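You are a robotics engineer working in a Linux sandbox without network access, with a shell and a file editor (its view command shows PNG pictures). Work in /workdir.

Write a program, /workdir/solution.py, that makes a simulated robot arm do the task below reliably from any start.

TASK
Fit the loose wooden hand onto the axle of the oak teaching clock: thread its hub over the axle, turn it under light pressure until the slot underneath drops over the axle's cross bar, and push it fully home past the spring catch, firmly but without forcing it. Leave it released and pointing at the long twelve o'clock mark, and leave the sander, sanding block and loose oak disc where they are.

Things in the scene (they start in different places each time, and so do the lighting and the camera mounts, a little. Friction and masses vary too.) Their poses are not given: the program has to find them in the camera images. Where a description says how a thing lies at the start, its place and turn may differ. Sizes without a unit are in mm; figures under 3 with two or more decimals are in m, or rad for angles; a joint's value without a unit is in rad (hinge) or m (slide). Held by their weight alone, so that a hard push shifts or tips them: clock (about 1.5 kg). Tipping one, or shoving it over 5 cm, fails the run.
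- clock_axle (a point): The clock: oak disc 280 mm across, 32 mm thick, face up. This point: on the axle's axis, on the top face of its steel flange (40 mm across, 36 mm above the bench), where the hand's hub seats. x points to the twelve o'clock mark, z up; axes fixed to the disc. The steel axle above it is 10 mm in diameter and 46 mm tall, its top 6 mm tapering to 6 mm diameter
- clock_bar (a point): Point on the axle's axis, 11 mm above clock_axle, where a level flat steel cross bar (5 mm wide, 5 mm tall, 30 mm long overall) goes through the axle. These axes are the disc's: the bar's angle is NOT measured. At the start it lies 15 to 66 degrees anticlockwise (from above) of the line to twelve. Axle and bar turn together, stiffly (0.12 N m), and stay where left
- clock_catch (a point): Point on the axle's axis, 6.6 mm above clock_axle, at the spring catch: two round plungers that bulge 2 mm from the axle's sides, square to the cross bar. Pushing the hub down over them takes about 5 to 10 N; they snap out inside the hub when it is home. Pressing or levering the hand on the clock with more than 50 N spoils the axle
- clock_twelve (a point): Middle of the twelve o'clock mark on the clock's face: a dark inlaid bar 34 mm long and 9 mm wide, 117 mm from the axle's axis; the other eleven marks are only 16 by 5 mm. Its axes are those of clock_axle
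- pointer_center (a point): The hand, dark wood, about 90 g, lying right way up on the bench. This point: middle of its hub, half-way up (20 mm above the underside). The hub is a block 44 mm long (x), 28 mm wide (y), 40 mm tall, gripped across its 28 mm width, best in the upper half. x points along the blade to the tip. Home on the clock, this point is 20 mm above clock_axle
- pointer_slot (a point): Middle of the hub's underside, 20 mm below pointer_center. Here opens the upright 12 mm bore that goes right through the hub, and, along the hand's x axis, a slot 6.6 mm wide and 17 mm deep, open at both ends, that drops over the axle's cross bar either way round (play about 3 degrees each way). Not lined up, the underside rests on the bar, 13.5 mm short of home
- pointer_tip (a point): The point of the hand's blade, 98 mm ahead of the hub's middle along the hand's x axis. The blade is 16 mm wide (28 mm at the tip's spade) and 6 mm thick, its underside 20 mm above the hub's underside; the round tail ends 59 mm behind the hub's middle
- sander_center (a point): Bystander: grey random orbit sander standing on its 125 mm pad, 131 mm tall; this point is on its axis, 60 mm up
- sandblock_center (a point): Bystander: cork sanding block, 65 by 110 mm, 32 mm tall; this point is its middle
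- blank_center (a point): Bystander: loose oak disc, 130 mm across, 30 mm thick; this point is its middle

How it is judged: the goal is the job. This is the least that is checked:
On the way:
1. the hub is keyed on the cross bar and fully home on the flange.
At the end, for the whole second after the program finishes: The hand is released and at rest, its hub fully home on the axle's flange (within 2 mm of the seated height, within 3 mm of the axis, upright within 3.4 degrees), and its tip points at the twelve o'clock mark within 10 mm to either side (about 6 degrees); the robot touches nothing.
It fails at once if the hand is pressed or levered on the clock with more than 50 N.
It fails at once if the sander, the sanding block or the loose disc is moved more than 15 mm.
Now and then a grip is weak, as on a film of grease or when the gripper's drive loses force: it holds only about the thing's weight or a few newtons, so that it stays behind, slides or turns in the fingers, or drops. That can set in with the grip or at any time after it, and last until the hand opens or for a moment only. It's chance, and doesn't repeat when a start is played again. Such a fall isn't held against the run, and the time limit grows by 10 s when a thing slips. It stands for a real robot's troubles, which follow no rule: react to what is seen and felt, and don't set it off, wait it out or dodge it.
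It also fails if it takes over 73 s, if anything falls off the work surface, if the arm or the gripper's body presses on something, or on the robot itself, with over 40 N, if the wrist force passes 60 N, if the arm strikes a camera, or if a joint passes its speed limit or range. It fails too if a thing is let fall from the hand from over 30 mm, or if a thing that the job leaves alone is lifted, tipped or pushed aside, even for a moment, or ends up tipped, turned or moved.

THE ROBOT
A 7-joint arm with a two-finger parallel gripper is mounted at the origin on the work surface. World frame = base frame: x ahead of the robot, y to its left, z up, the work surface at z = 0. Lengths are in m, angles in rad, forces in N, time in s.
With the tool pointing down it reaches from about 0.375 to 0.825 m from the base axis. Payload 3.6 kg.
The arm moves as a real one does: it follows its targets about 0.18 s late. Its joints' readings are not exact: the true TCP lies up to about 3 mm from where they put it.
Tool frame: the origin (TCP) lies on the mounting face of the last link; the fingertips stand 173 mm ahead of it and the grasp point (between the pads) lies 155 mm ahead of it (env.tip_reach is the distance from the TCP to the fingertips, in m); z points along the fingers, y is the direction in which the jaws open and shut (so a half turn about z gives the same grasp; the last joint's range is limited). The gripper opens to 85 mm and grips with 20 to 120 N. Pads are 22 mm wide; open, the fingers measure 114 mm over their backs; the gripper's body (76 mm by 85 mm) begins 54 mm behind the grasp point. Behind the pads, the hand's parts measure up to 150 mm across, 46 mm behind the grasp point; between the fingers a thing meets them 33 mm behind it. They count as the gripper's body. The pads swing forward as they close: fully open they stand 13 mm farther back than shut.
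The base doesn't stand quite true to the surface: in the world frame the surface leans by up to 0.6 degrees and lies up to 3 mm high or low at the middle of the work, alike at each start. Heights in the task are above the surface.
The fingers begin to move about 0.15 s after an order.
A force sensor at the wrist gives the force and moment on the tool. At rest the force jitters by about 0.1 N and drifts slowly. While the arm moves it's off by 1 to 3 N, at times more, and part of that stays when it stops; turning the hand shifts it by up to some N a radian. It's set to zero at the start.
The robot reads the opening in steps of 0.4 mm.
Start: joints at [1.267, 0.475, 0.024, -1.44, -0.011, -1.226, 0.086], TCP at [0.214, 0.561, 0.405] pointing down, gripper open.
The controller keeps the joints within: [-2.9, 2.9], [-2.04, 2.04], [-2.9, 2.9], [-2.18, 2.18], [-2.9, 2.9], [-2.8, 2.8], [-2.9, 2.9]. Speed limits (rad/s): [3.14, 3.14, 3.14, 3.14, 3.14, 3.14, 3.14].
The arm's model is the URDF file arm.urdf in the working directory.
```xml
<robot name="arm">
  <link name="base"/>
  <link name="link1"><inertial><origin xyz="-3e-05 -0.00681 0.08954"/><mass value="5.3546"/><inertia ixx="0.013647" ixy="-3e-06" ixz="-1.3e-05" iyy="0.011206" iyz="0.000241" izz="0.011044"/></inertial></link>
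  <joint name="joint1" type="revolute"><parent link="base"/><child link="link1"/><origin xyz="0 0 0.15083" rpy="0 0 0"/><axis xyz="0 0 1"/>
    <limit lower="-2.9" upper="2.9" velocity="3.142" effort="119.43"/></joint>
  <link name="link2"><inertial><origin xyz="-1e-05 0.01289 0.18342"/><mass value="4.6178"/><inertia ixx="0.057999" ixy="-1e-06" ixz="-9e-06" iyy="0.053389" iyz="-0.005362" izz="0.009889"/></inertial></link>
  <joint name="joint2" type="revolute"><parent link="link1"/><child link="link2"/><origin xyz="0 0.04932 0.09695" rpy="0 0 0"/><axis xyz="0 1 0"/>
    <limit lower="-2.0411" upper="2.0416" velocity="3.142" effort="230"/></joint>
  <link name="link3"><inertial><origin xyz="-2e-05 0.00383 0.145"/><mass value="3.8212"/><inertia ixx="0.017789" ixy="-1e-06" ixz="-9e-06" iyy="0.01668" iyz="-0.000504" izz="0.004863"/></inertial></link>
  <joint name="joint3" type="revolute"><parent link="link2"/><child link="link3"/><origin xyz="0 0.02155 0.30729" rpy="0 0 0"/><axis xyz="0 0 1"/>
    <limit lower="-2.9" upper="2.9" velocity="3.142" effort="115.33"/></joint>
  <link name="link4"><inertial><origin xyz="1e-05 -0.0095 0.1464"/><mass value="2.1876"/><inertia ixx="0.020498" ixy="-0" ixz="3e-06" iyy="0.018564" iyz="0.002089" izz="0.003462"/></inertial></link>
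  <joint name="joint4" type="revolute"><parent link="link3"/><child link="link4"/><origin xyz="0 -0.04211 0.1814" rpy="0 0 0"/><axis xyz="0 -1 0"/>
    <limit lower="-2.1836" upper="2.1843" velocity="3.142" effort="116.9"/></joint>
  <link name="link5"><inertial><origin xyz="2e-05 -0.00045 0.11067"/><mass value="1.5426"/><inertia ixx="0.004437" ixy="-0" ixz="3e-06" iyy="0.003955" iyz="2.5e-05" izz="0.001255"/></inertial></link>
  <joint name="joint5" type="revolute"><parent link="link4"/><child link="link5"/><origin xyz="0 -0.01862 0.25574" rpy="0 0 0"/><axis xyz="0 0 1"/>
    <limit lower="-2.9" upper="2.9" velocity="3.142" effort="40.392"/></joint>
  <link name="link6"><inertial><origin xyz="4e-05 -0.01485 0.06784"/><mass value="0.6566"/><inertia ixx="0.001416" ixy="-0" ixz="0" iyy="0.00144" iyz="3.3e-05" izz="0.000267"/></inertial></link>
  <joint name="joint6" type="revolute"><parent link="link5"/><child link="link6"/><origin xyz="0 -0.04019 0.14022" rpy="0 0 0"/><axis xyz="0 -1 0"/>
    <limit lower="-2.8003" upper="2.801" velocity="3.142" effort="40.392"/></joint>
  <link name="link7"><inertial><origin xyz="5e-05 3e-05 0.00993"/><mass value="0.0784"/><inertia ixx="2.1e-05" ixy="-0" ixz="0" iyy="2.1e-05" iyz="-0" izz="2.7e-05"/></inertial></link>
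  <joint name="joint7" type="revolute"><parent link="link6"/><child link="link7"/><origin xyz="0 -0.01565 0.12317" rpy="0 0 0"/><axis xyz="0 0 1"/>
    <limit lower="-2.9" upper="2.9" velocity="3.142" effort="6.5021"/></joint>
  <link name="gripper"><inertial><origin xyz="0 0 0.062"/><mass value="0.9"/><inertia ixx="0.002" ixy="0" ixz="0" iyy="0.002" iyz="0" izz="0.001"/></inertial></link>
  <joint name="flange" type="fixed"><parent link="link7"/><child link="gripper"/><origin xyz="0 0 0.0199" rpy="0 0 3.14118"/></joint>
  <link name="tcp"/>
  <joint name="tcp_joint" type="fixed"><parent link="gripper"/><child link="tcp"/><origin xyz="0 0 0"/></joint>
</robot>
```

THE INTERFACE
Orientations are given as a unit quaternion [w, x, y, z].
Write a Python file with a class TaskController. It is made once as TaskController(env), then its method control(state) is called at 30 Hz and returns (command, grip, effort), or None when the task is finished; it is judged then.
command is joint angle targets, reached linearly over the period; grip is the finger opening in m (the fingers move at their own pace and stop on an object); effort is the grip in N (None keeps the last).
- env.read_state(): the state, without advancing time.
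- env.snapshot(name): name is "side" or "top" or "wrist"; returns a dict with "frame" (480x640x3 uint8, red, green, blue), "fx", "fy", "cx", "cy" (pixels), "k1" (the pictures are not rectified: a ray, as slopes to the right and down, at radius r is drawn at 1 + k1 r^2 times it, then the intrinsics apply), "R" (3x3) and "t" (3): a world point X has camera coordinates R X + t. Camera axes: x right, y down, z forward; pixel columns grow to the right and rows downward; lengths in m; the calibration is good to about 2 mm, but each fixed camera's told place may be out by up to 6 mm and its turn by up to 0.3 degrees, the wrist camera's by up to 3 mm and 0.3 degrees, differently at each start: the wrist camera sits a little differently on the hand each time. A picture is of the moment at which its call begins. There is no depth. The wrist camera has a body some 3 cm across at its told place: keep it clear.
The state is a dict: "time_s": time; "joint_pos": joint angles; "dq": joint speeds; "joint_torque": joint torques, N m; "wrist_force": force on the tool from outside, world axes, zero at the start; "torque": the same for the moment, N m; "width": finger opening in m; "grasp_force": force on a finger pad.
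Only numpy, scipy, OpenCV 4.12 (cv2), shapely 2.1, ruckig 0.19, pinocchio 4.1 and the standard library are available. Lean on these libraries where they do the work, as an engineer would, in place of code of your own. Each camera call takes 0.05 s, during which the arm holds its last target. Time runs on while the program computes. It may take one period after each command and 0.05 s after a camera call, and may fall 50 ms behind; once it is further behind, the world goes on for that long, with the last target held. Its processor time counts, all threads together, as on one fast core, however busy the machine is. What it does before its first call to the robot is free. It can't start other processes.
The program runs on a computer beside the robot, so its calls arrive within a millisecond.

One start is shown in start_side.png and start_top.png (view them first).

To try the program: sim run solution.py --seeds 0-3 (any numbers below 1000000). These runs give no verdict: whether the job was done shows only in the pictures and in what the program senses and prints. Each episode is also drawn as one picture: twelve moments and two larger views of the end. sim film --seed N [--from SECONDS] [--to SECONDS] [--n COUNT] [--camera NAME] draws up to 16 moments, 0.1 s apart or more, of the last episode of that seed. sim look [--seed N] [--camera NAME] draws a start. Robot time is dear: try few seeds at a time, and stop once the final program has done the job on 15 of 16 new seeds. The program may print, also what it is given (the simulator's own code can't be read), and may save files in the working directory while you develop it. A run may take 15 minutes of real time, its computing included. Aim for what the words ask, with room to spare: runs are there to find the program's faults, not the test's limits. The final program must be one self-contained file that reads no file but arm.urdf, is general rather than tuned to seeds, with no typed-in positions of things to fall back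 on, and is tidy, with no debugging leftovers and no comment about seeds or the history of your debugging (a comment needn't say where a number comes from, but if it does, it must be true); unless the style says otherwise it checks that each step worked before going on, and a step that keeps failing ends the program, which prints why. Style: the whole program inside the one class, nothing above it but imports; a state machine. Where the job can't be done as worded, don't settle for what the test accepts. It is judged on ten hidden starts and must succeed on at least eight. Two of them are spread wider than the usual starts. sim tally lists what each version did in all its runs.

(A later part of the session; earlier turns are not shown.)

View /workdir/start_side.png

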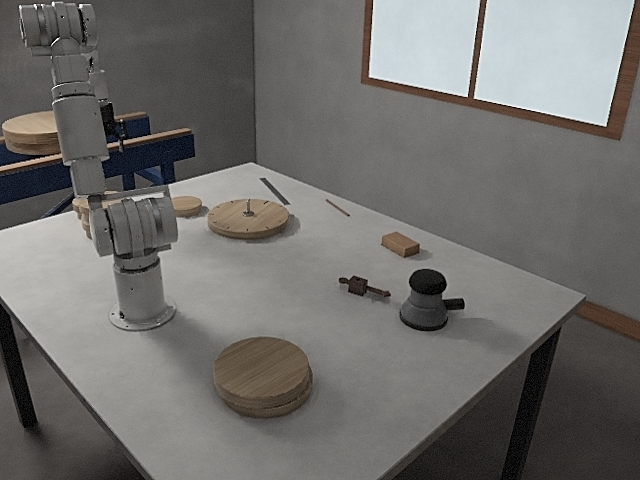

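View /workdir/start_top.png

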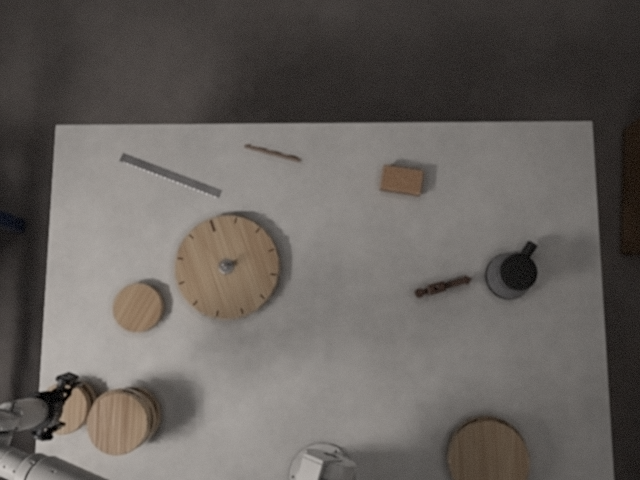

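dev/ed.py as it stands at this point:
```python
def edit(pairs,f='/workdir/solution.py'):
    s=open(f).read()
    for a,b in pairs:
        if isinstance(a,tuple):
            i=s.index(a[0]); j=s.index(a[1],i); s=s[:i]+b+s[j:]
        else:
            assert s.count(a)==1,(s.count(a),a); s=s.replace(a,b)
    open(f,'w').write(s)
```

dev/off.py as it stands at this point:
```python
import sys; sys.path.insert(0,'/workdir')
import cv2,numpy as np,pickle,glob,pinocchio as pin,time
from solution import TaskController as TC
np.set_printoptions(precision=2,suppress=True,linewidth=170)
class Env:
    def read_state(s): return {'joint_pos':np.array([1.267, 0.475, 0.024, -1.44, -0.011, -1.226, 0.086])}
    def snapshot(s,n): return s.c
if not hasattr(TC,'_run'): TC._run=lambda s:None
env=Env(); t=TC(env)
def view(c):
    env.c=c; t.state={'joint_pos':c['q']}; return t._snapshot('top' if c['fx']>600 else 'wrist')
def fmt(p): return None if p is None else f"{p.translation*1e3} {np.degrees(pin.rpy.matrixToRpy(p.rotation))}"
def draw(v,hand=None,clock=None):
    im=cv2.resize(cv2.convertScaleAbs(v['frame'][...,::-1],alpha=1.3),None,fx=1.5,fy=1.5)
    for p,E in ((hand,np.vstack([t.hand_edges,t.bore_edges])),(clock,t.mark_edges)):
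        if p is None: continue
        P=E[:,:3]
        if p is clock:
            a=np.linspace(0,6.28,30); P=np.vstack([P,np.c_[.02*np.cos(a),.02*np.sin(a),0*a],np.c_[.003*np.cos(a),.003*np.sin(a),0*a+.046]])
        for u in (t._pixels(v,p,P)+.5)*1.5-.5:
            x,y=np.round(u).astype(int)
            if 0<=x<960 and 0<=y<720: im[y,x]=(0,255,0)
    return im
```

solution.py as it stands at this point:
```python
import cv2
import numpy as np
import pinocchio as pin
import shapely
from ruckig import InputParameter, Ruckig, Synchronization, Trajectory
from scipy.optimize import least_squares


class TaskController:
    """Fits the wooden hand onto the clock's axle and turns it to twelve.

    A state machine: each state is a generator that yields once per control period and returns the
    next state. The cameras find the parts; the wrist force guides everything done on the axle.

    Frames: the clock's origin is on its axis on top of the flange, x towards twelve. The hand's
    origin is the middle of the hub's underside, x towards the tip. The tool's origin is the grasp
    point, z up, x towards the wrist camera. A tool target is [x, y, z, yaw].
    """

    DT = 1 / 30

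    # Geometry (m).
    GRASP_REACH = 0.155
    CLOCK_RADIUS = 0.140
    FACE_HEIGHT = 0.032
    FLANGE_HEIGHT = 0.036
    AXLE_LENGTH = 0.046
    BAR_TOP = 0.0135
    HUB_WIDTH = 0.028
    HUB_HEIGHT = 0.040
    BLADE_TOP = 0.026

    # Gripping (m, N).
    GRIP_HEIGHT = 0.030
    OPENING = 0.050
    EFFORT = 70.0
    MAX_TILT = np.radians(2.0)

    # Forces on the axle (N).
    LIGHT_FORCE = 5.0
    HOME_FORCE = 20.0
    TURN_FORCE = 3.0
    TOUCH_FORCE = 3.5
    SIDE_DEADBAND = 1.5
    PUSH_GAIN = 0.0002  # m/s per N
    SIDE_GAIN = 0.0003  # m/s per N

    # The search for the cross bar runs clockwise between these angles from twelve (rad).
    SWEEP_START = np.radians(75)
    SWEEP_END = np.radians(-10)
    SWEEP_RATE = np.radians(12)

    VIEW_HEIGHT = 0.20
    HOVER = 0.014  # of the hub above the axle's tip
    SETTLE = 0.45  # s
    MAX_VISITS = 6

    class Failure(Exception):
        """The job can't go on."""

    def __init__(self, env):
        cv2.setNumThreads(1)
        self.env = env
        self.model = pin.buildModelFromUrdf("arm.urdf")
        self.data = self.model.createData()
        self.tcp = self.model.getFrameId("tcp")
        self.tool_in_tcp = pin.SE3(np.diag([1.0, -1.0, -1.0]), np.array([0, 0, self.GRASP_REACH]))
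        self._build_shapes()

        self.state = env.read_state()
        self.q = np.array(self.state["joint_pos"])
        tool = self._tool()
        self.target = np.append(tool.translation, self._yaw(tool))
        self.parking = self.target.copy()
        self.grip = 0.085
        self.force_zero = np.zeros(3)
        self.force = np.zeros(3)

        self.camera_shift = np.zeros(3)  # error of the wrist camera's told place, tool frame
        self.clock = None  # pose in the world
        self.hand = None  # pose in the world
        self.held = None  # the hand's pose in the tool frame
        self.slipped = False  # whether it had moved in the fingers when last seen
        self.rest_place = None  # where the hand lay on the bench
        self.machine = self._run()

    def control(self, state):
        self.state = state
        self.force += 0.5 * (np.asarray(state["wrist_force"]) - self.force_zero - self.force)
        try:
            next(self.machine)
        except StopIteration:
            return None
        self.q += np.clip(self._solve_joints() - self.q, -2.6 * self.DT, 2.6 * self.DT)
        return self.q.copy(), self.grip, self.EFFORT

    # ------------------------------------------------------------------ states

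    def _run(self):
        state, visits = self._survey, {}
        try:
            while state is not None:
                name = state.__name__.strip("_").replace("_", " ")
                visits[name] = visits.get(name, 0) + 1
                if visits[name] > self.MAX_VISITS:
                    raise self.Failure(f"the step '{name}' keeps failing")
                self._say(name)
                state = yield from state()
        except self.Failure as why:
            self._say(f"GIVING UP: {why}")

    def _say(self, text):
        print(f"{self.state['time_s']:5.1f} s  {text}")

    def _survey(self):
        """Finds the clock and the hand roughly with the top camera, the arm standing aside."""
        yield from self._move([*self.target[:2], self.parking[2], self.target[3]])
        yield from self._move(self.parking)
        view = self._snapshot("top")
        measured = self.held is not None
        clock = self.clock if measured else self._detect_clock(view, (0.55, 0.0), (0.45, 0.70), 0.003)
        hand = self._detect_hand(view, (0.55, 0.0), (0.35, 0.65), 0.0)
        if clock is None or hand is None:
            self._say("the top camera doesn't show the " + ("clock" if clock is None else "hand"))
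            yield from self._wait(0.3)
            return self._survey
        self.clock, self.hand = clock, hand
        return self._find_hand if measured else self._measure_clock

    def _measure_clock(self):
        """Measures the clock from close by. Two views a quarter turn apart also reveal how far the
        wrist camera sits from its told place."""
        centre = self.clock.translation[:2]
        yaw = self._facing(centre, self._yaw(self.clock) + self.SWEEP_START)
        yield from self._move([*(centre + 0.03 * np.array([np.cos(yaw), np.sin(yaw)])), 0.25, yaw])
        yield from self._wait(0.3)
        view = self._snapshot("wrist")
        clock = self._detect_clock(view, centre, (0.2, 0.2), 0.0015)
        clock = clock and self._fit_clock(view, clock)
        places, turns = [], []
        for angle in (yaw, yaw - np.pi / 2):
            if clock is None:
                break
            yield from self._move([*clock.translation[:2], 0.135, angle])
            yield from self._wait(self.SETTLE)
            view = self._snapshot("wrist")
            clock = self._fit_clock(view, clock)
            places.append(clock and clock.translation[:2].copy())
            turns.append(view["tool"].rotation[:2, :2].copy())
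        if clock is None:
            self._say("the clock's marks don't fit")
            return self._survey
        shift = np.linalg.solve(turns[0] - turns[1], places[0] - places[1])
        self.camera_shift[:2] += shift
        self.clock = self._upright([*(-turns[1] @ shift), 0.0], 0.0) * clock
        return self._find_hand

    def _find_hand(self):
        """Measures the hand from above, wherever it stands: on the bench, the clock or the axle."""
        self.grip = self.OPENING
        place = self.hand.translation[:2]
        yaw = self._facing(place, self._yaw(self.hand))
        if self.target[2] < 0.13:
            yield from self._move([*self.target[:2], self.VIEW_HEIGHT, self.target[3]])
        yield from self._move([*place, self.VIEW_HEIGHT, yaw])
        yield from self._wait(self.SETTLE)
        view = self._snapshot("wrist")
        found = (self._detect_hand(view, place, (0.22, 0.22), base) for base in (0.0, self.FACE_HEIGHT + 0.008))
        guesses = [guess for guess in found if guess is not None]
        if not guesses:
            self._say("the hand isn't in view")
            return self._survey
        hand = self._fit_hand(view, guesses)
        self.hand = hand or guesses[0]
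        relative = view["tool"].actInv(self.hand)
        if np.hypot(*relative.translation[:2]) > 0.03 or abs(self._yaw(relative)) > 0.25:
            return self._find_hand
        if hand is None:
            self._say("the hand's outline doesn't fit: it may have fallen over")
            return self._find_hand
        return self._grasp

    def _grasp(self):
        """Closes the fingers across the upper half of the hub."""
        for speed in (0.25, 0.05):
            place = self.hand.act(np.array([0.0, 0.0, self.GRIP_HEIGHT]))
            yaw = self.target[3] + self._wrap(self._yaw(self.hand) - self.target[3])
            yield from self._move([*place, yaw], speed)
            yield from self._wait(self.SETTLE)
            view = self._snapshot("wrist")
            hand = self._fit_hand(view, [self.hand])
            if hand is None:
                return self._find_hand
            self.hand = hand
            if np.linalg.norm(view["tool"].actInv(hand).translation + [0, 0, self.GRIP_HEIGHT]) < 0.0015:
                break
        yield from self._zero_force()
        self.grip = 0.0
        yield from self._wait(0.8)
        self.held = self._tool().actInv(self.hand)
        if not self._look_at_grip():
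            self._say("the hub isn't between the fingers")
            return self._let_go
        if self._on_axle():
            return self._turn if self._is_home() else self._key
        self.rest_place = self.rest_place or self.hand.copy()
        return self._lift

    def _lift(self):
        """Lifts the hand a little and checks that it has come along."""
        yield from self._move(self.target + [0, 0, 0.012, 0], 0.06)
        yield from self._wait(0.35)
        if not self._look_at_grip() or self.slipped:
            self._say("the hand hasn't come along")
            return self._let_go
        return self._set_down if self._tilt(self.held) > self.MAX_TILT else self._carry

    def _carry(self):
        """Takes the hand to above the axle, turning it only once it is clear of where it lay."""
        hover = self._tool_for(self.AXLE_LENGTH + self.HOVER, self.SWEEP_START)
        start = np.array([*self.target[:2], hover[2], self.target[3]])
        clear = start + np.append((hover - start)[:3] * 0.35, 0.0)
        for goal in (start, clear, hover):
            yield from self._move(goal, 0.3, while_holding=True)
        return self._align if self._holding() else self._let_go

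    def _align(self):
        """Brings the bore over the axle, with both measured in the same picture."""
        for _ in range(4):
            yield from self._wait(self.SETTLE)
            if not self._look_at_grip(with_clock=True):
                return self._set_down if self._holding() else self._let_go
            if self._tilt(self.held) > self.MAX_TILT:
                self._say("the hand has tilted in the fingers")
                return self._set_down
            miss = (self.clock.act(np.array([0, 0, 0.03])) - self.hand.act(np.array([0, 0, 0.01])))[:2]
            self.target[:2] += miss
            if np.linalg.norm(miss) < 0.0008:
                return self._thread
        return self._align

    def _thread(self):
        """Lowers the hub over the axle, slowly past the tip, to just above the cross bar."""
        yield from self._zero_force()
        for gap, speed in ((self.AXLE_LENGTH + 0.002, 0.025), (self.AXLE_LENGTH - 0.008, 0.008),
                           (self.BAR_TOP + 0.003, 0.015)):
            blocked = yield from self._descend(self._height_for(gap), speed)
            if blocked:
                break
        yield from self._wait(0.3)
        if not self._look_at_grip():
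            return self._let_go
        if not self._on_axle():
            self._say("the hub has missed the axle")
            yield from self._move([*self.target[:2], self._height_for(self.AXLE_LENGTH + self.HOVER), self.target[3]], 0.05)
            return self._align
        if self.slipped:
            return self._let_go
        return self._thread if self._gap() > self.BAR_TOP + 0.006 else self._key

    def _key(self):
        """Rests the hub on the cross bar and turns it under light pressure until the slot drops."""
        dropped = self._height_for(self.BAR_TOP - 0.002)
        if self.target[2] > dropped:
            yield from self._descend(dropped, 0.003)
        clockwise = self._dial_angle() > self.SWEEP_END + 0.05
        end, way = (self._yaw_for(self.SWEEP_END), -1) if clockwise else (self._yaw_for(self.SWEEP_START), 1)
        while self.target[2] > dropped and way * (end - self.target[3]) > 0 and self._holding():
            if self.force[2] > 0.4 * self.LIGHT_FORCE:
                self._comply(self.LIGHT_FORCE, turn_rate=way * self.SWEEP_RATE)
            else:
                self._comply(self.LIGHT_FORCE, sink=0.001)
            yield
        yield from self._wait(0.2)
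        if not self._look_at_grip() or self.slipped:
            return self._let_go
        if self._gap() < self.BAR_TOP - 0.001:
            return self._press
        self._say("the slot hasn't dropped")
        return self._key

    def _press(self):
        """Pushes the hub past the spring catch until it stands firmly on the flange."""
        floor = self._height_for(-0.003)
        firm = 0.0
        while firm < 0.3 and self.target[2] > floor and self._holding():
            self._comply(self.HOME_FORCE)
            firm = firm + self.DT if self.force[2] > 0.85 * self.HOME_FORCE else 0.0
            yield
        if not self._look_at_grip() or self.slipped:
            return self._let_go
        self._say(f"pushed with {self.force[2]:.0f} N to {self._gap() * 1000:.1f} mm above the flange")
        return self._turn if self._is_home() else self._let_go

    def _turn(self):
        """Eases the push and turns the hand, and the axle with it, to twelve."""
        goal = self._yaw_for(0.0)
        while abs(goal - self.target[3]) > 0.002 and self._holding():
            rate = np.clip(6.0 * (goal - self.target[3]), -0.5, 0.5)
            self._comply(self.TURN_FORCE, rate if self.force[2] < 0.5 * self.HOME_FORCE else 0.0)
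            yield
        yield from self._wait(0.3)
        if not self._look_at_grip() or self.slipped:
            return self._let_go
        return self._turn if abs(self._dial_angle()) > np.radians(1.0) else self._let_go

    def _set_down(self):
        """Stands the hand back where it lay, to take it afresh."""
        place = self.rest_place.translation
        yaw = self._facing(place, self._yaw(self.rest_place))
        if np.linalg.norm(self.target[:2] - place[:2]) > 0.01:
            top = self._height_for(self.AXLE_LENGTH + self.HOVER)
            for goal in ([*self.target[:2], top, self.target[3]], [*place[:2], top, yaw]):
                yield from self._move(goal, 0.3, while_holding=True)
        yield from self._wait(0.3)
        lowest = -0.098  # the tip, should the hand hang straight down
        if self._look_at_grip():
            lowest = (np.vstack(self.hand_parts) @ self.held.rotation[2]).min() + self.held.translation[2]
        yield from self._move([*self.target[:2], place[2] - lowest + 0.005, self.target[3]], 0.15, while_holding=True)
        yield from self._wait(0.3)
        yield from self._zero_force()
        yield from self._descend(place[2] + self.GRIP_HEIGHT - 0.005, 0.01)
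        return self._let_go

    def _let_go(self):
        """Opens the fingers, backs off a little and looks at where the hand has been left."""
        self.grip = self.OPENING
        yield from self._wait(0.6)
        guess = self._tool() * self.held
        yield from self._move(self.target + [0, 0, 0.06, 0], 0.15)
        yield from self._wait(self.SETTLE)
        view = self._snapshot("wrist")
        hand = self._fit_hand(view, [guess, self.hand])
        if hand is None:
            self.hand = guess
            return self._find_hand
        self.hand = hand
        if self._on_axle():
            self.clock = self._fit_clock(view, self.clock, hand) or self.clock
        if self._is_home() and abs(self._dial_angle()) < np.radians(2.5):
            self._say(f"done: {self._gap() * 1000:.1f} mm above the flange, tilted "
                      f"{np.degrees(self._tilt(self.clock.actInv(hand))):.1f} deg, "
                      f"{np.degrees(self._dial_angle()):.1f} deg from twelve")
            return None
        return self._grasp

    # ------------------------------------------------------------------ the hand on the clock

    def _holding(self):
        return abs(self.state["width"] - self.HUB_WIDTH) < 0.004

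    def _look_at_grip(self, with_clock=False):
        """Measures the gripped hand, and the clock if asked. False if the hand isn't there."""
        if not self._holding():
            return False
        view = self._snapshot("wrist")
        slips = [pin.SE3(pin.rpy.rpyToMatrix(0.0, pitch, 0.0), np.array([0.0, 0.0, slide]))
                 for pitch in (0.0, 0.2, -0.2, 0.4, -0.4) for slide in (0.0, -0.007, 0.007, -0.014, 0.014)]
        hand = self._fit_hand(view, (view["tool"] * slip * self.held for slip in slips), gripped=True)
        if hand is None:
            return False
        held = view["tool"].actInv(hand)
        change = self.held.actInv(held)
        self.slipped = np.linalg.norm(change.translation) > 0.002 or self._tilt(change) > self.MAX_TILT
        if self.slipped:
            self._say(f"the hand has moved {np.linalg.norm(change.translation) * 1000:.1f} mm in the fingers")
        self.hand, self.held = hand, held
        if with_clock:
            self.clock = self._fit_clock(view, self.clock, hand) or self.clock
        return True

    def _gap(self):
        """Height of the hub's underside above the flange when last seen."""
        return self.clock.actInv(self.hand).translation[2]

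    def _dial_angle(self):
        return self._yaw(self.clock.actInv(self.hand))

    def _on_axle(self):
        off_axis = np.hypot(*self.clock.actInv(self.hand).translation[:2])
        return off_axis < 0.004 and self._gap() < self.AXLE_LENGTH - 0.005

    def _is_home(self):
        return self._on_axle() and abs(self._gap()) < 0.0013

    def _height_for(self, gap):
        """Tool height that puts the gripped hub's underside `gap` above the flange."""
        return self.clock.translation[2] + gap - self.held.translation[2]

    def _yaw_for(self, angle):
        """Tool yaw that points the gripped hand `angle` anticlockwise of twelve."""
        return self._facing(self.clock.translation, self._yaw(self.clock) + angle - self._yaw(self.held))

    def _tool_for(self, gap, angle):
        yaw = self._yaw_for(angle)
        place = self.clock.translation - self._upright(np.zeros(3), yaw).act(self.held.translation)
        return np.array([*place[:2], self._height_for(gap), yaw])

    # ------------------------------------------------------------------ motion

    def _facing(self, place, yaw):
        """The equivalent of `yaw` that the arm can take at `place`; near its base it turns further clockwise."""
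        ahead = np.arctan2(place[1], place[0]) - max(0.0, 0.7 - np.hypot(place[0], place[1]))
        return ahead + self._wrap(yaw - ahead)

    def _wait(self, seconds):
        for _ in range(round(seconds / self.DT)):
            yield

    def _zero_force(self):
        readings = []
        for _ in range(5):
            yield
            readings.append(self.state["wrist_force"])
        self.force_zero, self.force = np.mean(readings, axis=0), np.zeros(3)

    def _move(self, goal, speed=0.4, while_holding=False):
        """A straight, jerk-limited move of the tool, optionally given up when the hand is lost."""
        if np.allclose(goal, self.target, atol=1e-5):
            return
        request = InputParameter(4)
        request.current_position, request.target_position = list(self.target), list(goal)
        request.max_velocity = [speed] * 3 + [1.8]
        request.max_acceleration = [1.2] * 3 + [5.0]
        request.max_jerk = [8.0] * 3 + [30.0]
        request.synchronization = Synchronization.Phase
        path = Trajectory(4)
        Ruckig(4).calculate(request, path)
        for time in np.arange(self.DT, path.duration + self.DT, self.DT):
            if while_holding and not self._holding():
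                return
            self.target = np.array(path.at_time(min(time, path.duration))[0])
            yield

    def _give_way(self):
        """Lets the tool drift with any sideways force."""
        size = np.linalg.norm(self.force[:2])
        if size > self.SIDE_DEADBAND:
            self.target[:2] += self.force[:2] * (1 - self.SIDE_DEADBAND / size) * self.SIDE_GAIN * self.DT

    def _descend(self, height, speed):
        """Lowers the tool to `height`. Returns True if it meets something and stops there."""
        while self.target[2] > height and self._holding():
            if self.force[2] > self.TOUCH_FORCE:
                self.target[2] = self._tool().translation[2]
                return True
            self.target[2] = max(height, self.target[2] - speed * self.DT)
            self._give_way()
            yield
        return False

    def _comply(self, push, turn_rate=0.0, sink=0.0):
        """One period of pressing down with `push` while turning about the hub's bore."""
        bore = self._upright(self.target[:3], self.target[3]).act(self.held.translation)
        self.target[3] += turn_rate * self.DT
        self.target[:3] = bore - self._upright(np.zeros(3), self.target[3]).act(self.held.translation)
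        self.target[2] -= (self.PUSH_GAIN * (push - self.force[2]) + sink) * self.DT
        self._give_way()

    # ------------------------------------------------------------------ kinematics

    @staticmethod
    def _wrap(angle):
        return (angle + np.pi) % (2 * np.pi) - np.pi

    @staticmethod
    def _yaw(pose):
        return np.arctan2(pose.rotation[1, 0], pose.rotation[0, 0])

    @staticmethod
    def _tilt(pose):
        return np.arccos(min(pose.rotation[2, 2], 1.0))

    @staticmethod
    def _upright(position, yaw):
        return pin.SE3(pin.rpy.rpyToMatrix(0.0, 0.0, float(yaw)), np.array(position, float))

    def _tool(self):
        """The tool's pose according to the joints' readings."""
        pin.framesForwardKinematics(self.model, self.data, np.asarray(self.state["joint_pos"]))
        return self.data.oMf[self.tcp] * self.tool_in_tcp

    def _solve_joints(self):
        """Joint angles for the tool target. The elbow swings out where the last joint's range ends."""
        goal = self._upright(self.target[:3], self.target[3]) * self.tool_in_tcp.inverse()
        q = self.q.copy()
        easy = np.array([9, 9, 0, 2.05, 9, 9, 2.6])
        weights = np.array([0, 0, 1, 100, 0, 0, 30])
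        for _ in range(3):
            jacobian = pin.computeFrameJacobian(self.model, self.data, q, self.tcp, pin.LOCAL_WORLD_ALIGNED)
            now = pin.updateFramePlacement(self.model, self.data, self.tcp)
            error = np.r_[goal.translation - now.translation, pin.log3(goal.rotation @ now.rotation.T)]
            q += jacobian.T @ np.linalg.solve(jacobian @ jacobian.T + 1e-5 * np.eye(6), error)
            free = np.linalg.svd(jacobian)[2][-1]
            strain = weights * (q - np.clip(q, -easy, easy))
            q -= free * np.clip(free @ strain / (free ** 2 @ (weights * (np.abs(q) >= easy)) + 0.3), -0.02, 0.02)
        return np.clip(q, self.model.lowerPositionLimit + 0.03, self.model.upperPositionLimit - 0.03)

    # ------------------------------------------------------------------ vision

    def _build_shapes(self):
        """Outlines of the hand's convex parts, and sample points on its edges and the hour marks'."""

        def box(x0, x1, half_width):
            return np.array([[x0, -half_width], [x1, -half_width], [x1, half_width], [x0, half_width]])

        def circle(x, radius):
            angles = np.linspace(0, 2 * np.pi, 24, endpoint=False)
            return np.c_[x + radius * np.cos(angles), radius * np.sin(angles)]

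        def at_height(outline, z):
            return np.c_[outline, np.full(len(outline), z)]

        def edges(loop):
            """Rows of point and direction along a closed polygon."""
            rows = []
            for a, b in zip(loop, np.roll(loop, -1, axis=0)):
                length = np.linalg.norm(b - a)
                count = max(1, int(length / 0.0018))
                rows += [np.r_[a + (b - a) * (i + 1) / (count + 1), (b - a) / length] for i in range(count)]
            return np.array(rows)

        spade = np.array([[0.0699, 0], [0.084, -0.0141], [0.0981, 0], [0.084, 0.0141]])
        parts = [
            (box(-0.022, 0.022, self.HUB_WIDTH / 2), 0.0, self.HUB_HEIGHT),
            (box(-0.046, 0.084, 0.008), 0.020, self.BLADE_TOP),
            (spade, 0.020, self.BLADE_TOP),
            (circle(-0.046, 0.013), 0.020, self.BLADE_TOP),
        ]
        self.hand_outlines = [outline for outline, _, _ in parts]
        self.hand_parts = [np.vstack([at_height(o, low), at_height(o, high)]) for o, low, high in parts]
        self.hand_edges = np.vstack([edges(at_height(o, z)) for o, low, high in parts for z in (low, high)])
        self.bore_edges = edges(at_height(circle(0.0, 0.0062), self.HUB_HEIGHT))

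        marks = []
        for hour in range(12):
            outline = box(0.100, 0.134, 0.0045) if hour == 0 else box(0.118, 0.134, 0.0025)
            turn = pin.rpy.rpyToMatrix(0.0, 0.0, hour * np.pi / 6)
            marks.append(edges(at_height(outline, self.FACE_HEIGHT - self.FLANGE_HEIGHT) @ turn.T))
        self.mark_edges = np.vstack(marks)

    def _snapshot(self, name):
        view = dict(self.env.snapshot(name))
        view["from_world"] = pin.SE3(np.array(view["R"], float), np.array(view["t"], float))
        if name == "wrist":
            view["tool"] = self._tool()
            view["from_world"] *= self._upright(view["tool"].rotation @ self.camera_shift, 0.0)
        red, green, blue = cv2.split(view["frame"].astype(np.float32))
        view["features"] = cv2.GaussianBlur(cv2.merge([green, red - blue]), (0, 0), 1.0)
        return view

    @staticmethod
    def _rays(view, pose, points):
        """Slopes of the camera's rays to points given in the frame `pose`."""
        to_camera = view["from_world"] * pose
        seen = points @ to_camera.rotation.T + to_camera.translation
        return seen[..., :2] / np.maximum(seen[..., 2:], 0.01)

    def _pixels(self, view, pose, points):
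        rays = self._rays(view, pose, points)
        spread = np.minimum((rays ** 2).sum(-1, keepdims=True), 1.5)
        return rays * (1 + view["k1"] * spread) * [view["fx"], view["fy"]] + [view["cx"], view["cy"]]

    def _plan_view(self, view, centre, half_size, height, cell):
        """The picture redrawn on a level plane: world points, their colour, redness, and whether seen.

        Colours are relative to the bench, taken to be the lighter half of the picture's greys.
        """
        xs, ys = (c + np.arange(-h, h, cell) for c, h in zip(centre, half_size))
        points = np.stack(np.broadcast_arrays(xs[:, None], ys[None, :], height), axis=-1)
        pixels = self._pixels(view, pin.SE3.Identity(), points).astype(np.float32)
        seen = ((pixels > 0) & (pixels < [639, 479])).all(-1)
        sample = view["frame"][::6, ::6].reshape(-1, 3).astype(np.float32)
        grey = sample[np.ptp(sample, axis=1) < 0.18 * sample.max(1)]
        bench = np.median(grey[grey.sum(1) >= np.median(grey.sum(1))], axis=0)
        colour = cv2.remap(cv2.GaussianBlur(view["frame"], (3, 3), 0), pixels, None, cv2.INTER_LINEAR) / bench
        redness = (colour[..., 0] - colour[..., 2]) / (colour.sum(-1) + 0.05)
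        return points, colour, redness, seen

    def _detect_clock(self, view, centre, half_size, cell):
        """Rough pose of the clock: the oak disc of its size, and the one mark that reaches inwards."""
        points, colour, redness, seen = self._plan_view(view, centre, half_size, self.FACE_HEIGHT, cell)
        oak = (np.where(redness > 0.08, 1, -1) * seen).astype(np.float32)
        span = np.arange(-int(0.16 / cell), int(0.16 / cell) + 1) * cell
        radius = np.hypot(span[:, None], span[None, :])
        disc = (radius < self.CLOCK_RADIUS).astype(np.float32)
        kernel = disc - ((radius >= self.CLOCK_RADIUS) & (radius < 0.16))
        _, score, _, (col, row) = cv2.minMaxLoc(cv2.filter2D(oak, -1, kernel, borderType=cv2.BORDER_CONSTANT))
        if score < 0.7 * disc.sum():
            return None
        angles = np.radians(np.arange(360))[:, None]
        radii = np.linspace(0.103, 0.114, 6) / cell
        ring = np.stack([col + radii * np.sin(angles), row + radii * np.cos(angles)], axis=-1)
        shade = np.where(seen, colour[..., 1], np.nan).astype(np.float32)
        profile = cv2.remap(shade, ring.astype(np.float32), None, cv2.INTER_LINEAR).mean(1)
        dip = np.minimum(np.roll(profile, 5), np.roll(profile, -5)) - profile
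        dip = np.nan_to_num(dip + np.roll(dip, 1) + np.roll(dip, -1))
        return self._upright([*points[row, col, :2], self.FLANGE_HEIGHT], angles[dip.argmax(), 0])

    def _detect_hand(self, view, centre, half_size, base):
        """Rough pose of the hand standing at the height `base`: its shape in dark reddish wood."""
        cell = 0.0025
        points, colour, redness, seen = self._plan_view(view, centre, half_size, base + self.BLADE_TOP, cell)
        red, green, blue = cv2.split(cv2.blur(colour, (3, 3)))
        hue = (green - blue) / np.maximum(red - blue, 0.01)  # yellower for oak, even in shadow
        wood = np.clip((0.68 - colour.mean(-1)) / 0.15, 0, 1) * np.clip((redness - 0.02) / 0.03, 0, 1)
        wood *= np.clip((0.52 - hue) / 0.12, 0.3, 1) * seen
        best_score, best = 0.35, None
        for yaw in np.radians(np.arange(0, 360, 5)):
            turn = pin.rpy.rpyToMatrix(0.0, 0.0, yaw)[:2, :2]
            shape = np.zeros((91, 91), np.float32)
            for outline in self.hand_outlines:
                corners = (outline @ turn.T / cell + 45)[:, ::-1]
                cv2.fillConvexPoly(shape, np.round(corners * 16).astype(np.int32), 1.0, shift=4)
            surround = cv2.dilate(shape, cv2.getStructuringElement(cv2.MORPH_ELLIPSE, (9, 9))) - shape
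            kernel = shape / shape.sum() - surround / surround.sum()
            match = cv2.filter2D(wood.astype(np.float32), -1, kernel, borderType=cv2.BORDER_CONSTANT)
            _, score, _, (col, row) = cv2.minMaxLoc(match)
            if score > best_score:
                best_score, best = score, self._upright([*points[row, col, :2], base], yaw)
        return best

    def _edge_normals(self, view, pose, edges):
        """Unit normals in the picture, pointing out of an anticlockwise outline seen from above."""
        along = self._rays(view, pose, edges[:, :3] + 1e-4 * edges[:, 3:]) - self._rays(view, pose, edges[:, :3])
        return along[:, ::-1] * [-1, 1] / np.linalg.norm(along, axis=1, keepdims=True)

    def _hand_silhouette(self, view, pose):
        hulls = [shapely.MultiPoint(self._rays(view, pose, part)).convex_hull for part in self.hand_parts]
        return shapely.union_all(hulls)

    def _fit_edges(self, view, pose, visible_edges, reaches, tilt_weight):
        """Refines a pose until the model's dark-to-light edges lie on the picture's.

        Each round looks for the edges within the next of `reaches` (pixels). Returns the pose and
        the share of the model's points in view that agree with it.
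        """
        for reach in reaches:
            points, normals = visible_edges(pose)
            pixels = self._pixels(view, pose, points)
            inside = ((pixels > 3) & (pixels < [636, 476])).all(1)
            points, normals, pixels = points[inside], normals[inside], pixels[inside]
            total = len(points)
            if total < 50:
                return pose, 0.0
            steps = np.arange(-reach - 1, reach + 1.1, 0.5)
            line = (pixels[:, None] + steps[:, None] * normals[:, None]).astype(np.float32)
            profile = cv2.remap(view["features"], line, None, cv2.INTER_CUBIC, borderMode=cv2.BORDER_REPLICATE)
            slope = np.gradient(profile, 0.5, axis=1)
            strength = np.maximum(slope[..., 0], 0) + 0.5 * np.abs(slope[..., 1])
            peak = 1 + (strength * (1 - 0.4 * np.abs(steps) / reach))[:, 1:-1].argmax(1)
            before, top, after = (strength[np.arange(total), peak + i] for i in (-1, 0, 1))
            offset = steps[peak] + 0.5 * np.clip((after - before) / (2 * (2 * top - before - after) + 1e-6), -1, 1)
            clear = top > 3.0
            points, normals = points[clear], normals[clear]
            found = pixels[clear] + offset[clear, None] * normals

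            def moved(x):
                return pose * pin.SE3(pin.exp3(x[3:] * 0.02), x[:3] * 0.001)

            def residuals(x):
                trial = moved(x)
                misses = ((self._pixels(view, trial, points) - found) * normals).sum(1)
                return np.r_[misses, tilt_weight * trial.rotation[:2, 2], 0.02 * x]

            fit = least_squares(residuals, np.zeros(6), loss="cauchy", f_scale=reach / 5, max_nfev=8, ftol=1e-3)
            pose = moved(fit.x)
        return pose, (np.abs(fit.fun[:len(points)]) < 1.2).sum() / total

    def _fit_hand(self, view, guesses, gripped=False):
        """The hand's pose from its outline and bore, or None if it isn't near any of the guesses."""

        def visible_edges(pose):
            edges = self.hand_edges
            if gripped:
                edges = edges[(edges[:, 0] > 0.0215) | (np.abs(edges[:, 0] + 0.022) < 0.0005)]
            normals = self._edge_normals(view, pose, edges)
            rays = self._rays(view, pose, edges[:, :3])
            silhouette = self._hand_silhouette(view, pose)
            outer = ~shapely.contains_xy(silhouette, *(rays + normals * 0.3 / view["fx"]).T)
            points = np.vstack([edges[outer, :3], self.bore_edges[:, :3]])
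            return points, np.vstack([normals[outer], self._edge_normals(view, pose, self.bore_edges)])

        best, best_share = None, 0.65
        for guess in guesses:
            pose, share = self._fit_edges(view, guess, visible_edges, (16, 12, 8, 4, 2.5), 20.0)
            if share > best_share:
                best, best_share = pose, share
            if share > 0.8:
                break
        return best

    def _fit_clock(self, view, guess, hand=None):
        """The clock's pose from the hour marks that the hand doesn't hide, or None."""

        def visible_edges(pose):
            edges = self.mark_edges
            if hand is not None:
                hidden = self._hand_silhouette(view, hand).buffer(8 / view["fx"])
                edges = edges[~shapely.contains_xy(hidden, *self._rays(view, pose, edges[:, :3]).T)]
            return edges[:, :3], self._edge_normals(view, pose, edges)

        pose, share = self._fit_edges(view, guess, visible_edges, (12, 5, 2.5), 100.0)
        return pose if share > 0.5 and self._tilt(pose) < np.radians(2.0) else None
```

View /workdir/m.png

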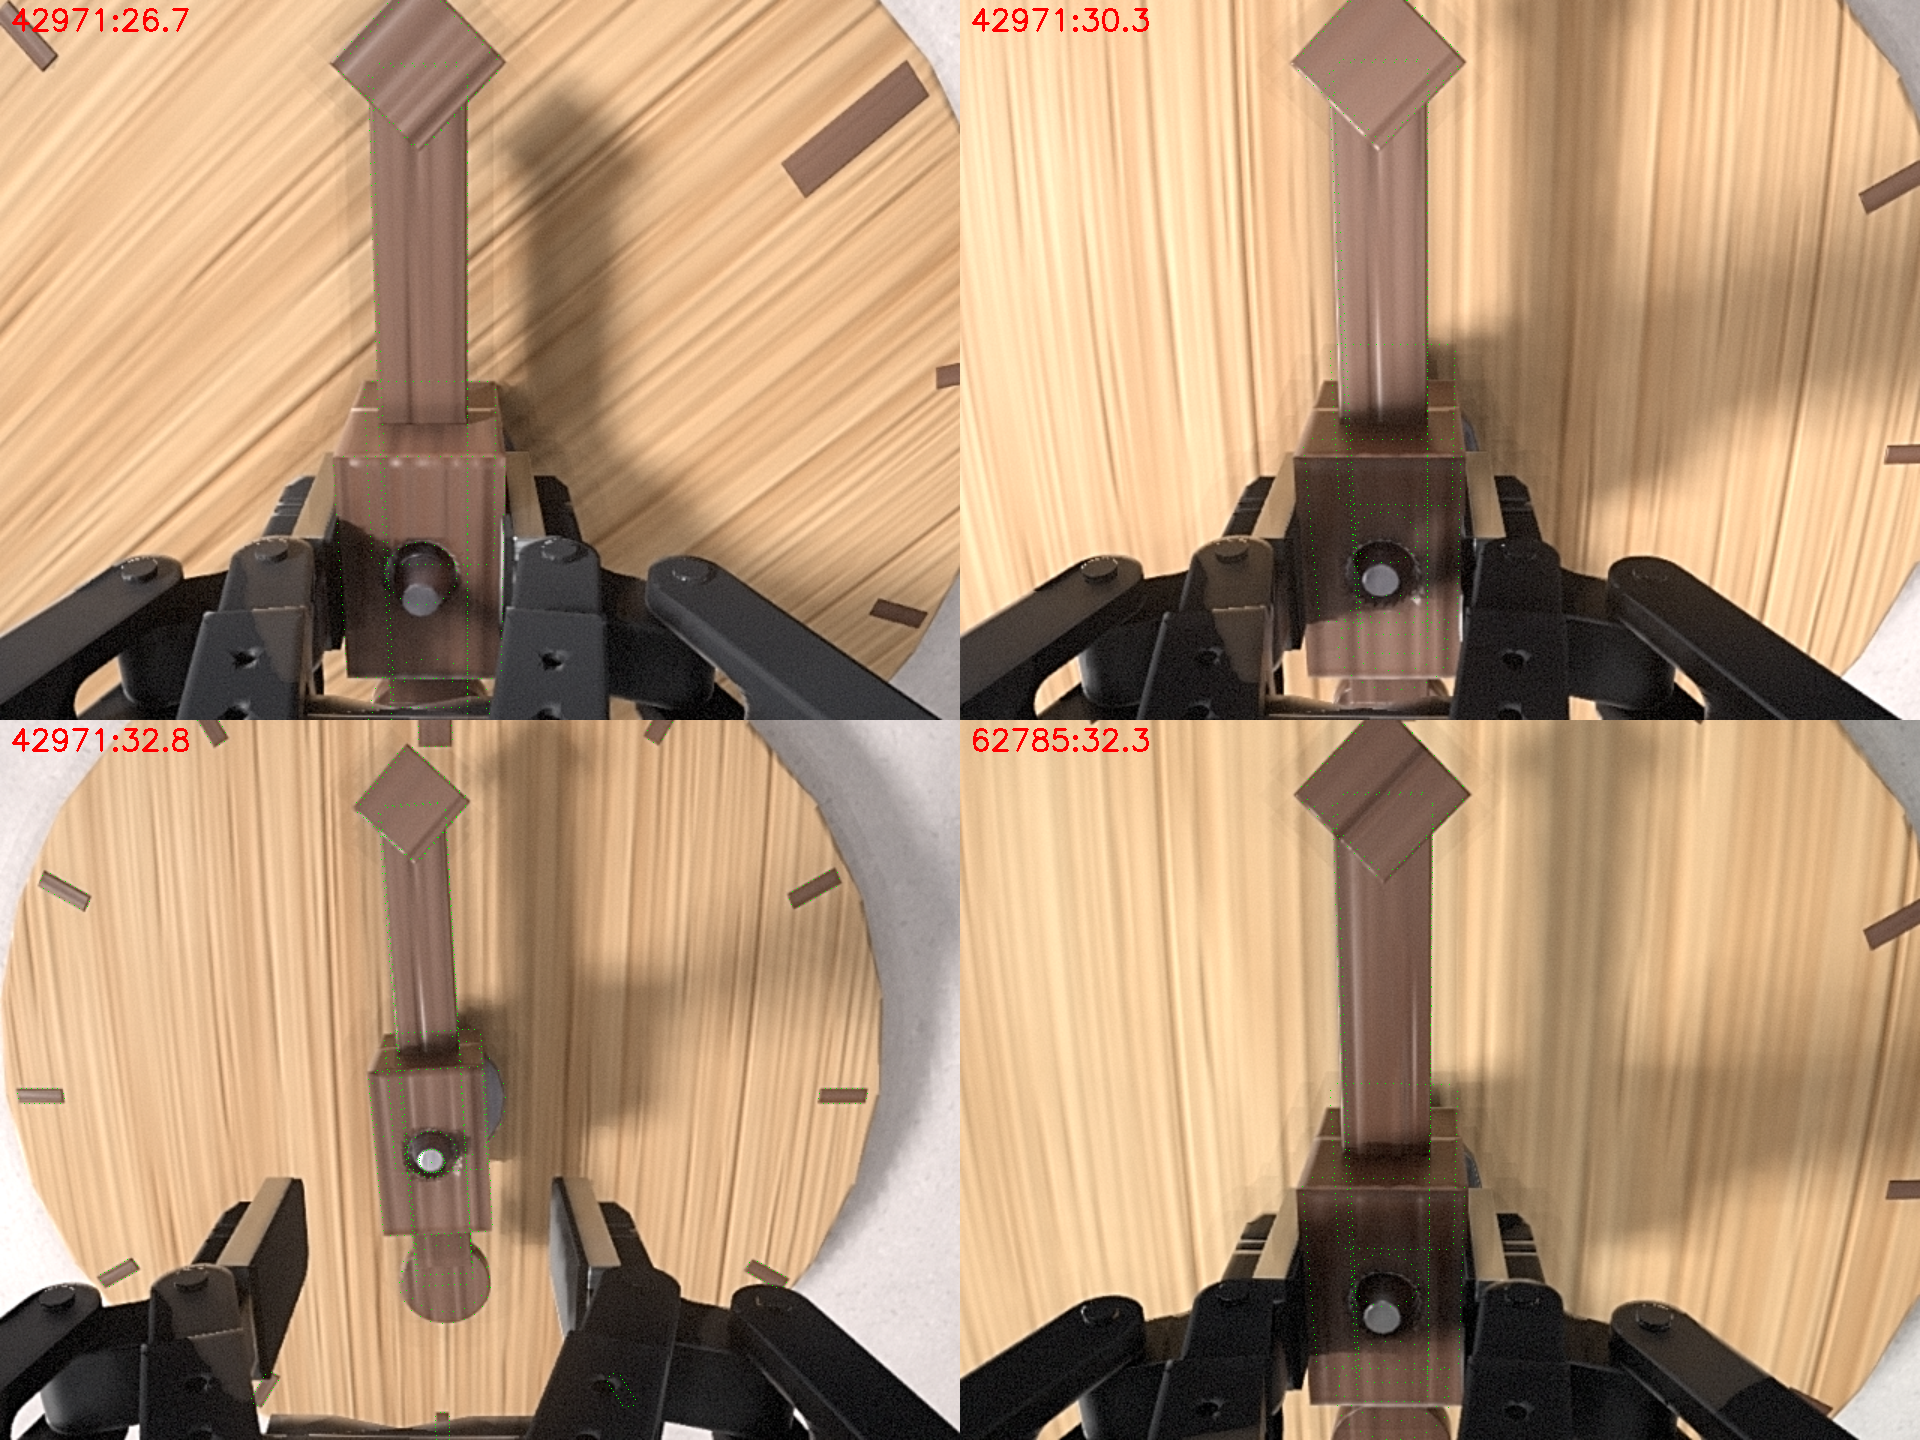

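```bash
cd /workdir; python3 - <<'E'
import sys; sys.path.insert(0,'dev')
from ed import edit
edit([
(("        def edges(loop):","        spade = "),'''        def edges(loop, spacing=0.0018):
            """Rows of point and direction along a closed polygon."""
            rows = []
            for a, b in zip(loop, np.roll(loop, -1, axis=0)):
                length = np.linalg.norm(b - a)
                count = max(1, int(length / spacing))
                rows += [np.r_[a + (b - a) * (i + 1) / (count + 1), (b - a) / length] for i in range(count)]
            return np.array(rows)

        hub = box(-0.022, 0.022, self.HUB_WIDTH / 2)
'''),
("(box(-0.022, 0.022, self.HUB_WIDTH / 2), 0.0, self.HUB_HEIGHT)","(hub, 0.0, self.HUB_HEIGHT)"),
("        self.bore_edges = edges(at_height(circle(0.0, 0.0062), self.HUB_HEIGHT))\n",
'''        ends = edges(at_height(hub, self.HUB_HEIGHT), 0.0007)
        bore = edges(at_height(circle(0.0, 0.0062), self.HUB_HEIGHT), 0.0007)
        self.hub_top_edges = np.vstack([ends[np.abs(ends[:, 1]) < 0.012], bore])
'''),
('''        """Refines a pose until the model's dark-to-light edges lie on the picture's.

        Each round looks for the edges within the next of `reaches` (pixels). Returns the pose and
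        the share of the model's points in view that agree with it.
''','''        """Refines a pose until the model's edges lie on the picture's.

        `visible_edges(pose)` gives points, their normals in the picture, and whether each edge is
        known to be lighter on its outer side. Each round looks for the edges within the next of
        `reaches` (pixels). Returns the pose and the share of the points in view that agree with it.
'''),
("            points, normals = visible_edges(pose)\n","            points, normals, signed = visible_edges(pose)\n"),
("points, normals, pixels = points[inside], normals[inside], pixels[inside]","points, normals, signed, pixels = points[inside], normals[inside], signed[inside], pixels[inside]"),
("            strength = np.maximum(slope[..., 0], 0) + 0.5 * np.abs(slope[..., 1])\n",
 "            strength = np.maximum(slope[..., 0], -slope[..., 0] * ~signed[:, None]) + 0.5 * np.abs(slope[..., 1])\n"),
("            clear = top > 3.0\n","            clear = top > 2.5\n"),
("edges[(edges[:, 0] > 0.0215) | (np.abs(edges[:, 0] + 0.022) < 0.0005)]","edges[edges[:, 0] > 0.0215]"),
(("            points = np.vstack([edges[outer, :3]","\n        best, best_share"),
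'''            edges = np.vstack([edges[outer], self.hub_top_edges])
            return edges[:, :3], self._edge_normals(view, pose, edges), np.arange(len(edges)) < outer.sum()
'''),
("            return edges[:, :3], self._edge_normals(view, pose, edges)\n","            return edges[:, :3], self._edge_normals(view, pose, edges), np.ones(len(edges), bool)\n"),
])
E
sed -i 's/t.bore_edges/t.hub_top_edges/' dev/off.py
cat > dev/b1.py <<'E'
from off import *
rng=np.random.default_rng(0)
orig=t._fit_edges; rec=[]
def fe(*a):
    r=orig(*a); rec.append(r); return r
t._fit_edges=fe
T=[];Fs=[];bad=0;n=0;miss=0
for f in sorted(glob.glob('dev/r_*.pkl')):
    shots,log=pickle.load(open(f,'rb')); ref=None; row=[]
    for c in shots:
        if c['time']>34 or c['name'] not in('lift','align','thread','key','press','turn'): continue
        t.camera_shift=c['shift']; v=view(c)
        if ref is None: ref=v['tool'].actInv(pin.SE3(c['fits'][0][2]))
        rec.clear(); t._fit_hand(v,[v['tool']*ref],True); p,s=rec[0]; d=ref.actInv(v['tool'].actInv(p)); T.append(s)
        rec.clear()
        for pitch in (0,.2,-.2):
            for sl in (-.014,-.007,.007,.014): t._fit_hand(v,[v['tool']*pin.SE3(pin.rpy.rpyToMatrix(0,pitch,0),np.array([0,0,sl]))*ref],True)
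        wrong=[s2 for p2,s2 in rec if np.linalg.norm(p.actInv(p2).translation)>.002]
        Fs.append(max(wrong,default=0))
        row.append(f"{s:.2f}/{Fs[-1]:.2f}({np.linalg.norm(d.translation)*1e3:.1f},{np.degrees(t._tilt(d)):.1f})")
        t.state['width']=.027; t._say=lambda s:None
        t.held=pin.SE3(pin.rpy.rpyToMatrix(0,rng.choice([0,1])*rng.uniform(-.3,.3),0),np.array([rng.uniform(-.002,.002),0,rng.uniform(-.016,.016)]))*ref
        ok=t._look_at_grip(); n+=1
        if not ok: miss+=1
        elif np.linalg.norm(ref.actInv(t.held).translation)>.002: bad+=1
    print(f[6:],*row)
print('true min',min(T),'false max',max(Fs),'slips',n,'missed',miss,'wrong',bad)
E
python3 dev/b1.py
```

```text
26743.pkl 0.93/0.61(0.4,0.2) 0.83/0.60(0.7,0.8) 0.84/0.59(0.8,0.8) 0.87/0.61(0.7,0.8) 0.85/0.62(0.4,0.3) 0.79/0.63(0.4,0.2)
42971.pkl 0.88/0.59(0.3,0.2) 0.89/0.72(0.3,0.7) 0.91/0.75(0.3,0.3) 0.87/0.70(0.6,1.4) 0.80/0.71(0.5,0.9) 0.76/0.75(0.3,0.2)
43402.pkl 0.84/0.61(0.2,1.1) 0.89/0.60(0.4,0.5) 0.81/0.59(0.5,0.5) 0.84/0.56(0.3,0.5) 0.76/0.61(0.6,0.8)
43726.pkl 0.93/0.63(0.2,0.1) 0.97/0.70(0.4,0.6) 0.96/0.67(0.4,0.5) 0.83/0.59(0.5,1.0) 0.88/0.61(0.5,0.7) 0.86/0.60(0.5,0.7) 0.85/0.50(0.5,0.8) 0.85/0.59(0.5,0.8) 0.86/0.58(0.5,0.8) 0.87/0.62(0.5,0.6)
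62785.pkl 0.93/0.59(0.9,1.0) 0.93/0.68(0.6,0.7) 0.92/0.64(0.6,0.7) 0.91/0.65(0.5,0.7) 0.83/0.63(0.7,0.5) 0.78/0.66(0.6,0.6)
66803.pkl 0.91/0.74(0.5,0.3) 0.79/0.61(0.6,1.0) 0.82/0.61(0.7,1.0) 0.81/0.55(0.5,0.9) 0.78/0.55(0.3,0.5) 0.89/0.62(0.9,0.8)
true min 0.7565217391304347 false max 0.7537688442211056 slips 39 missed 0 wrong 1
```

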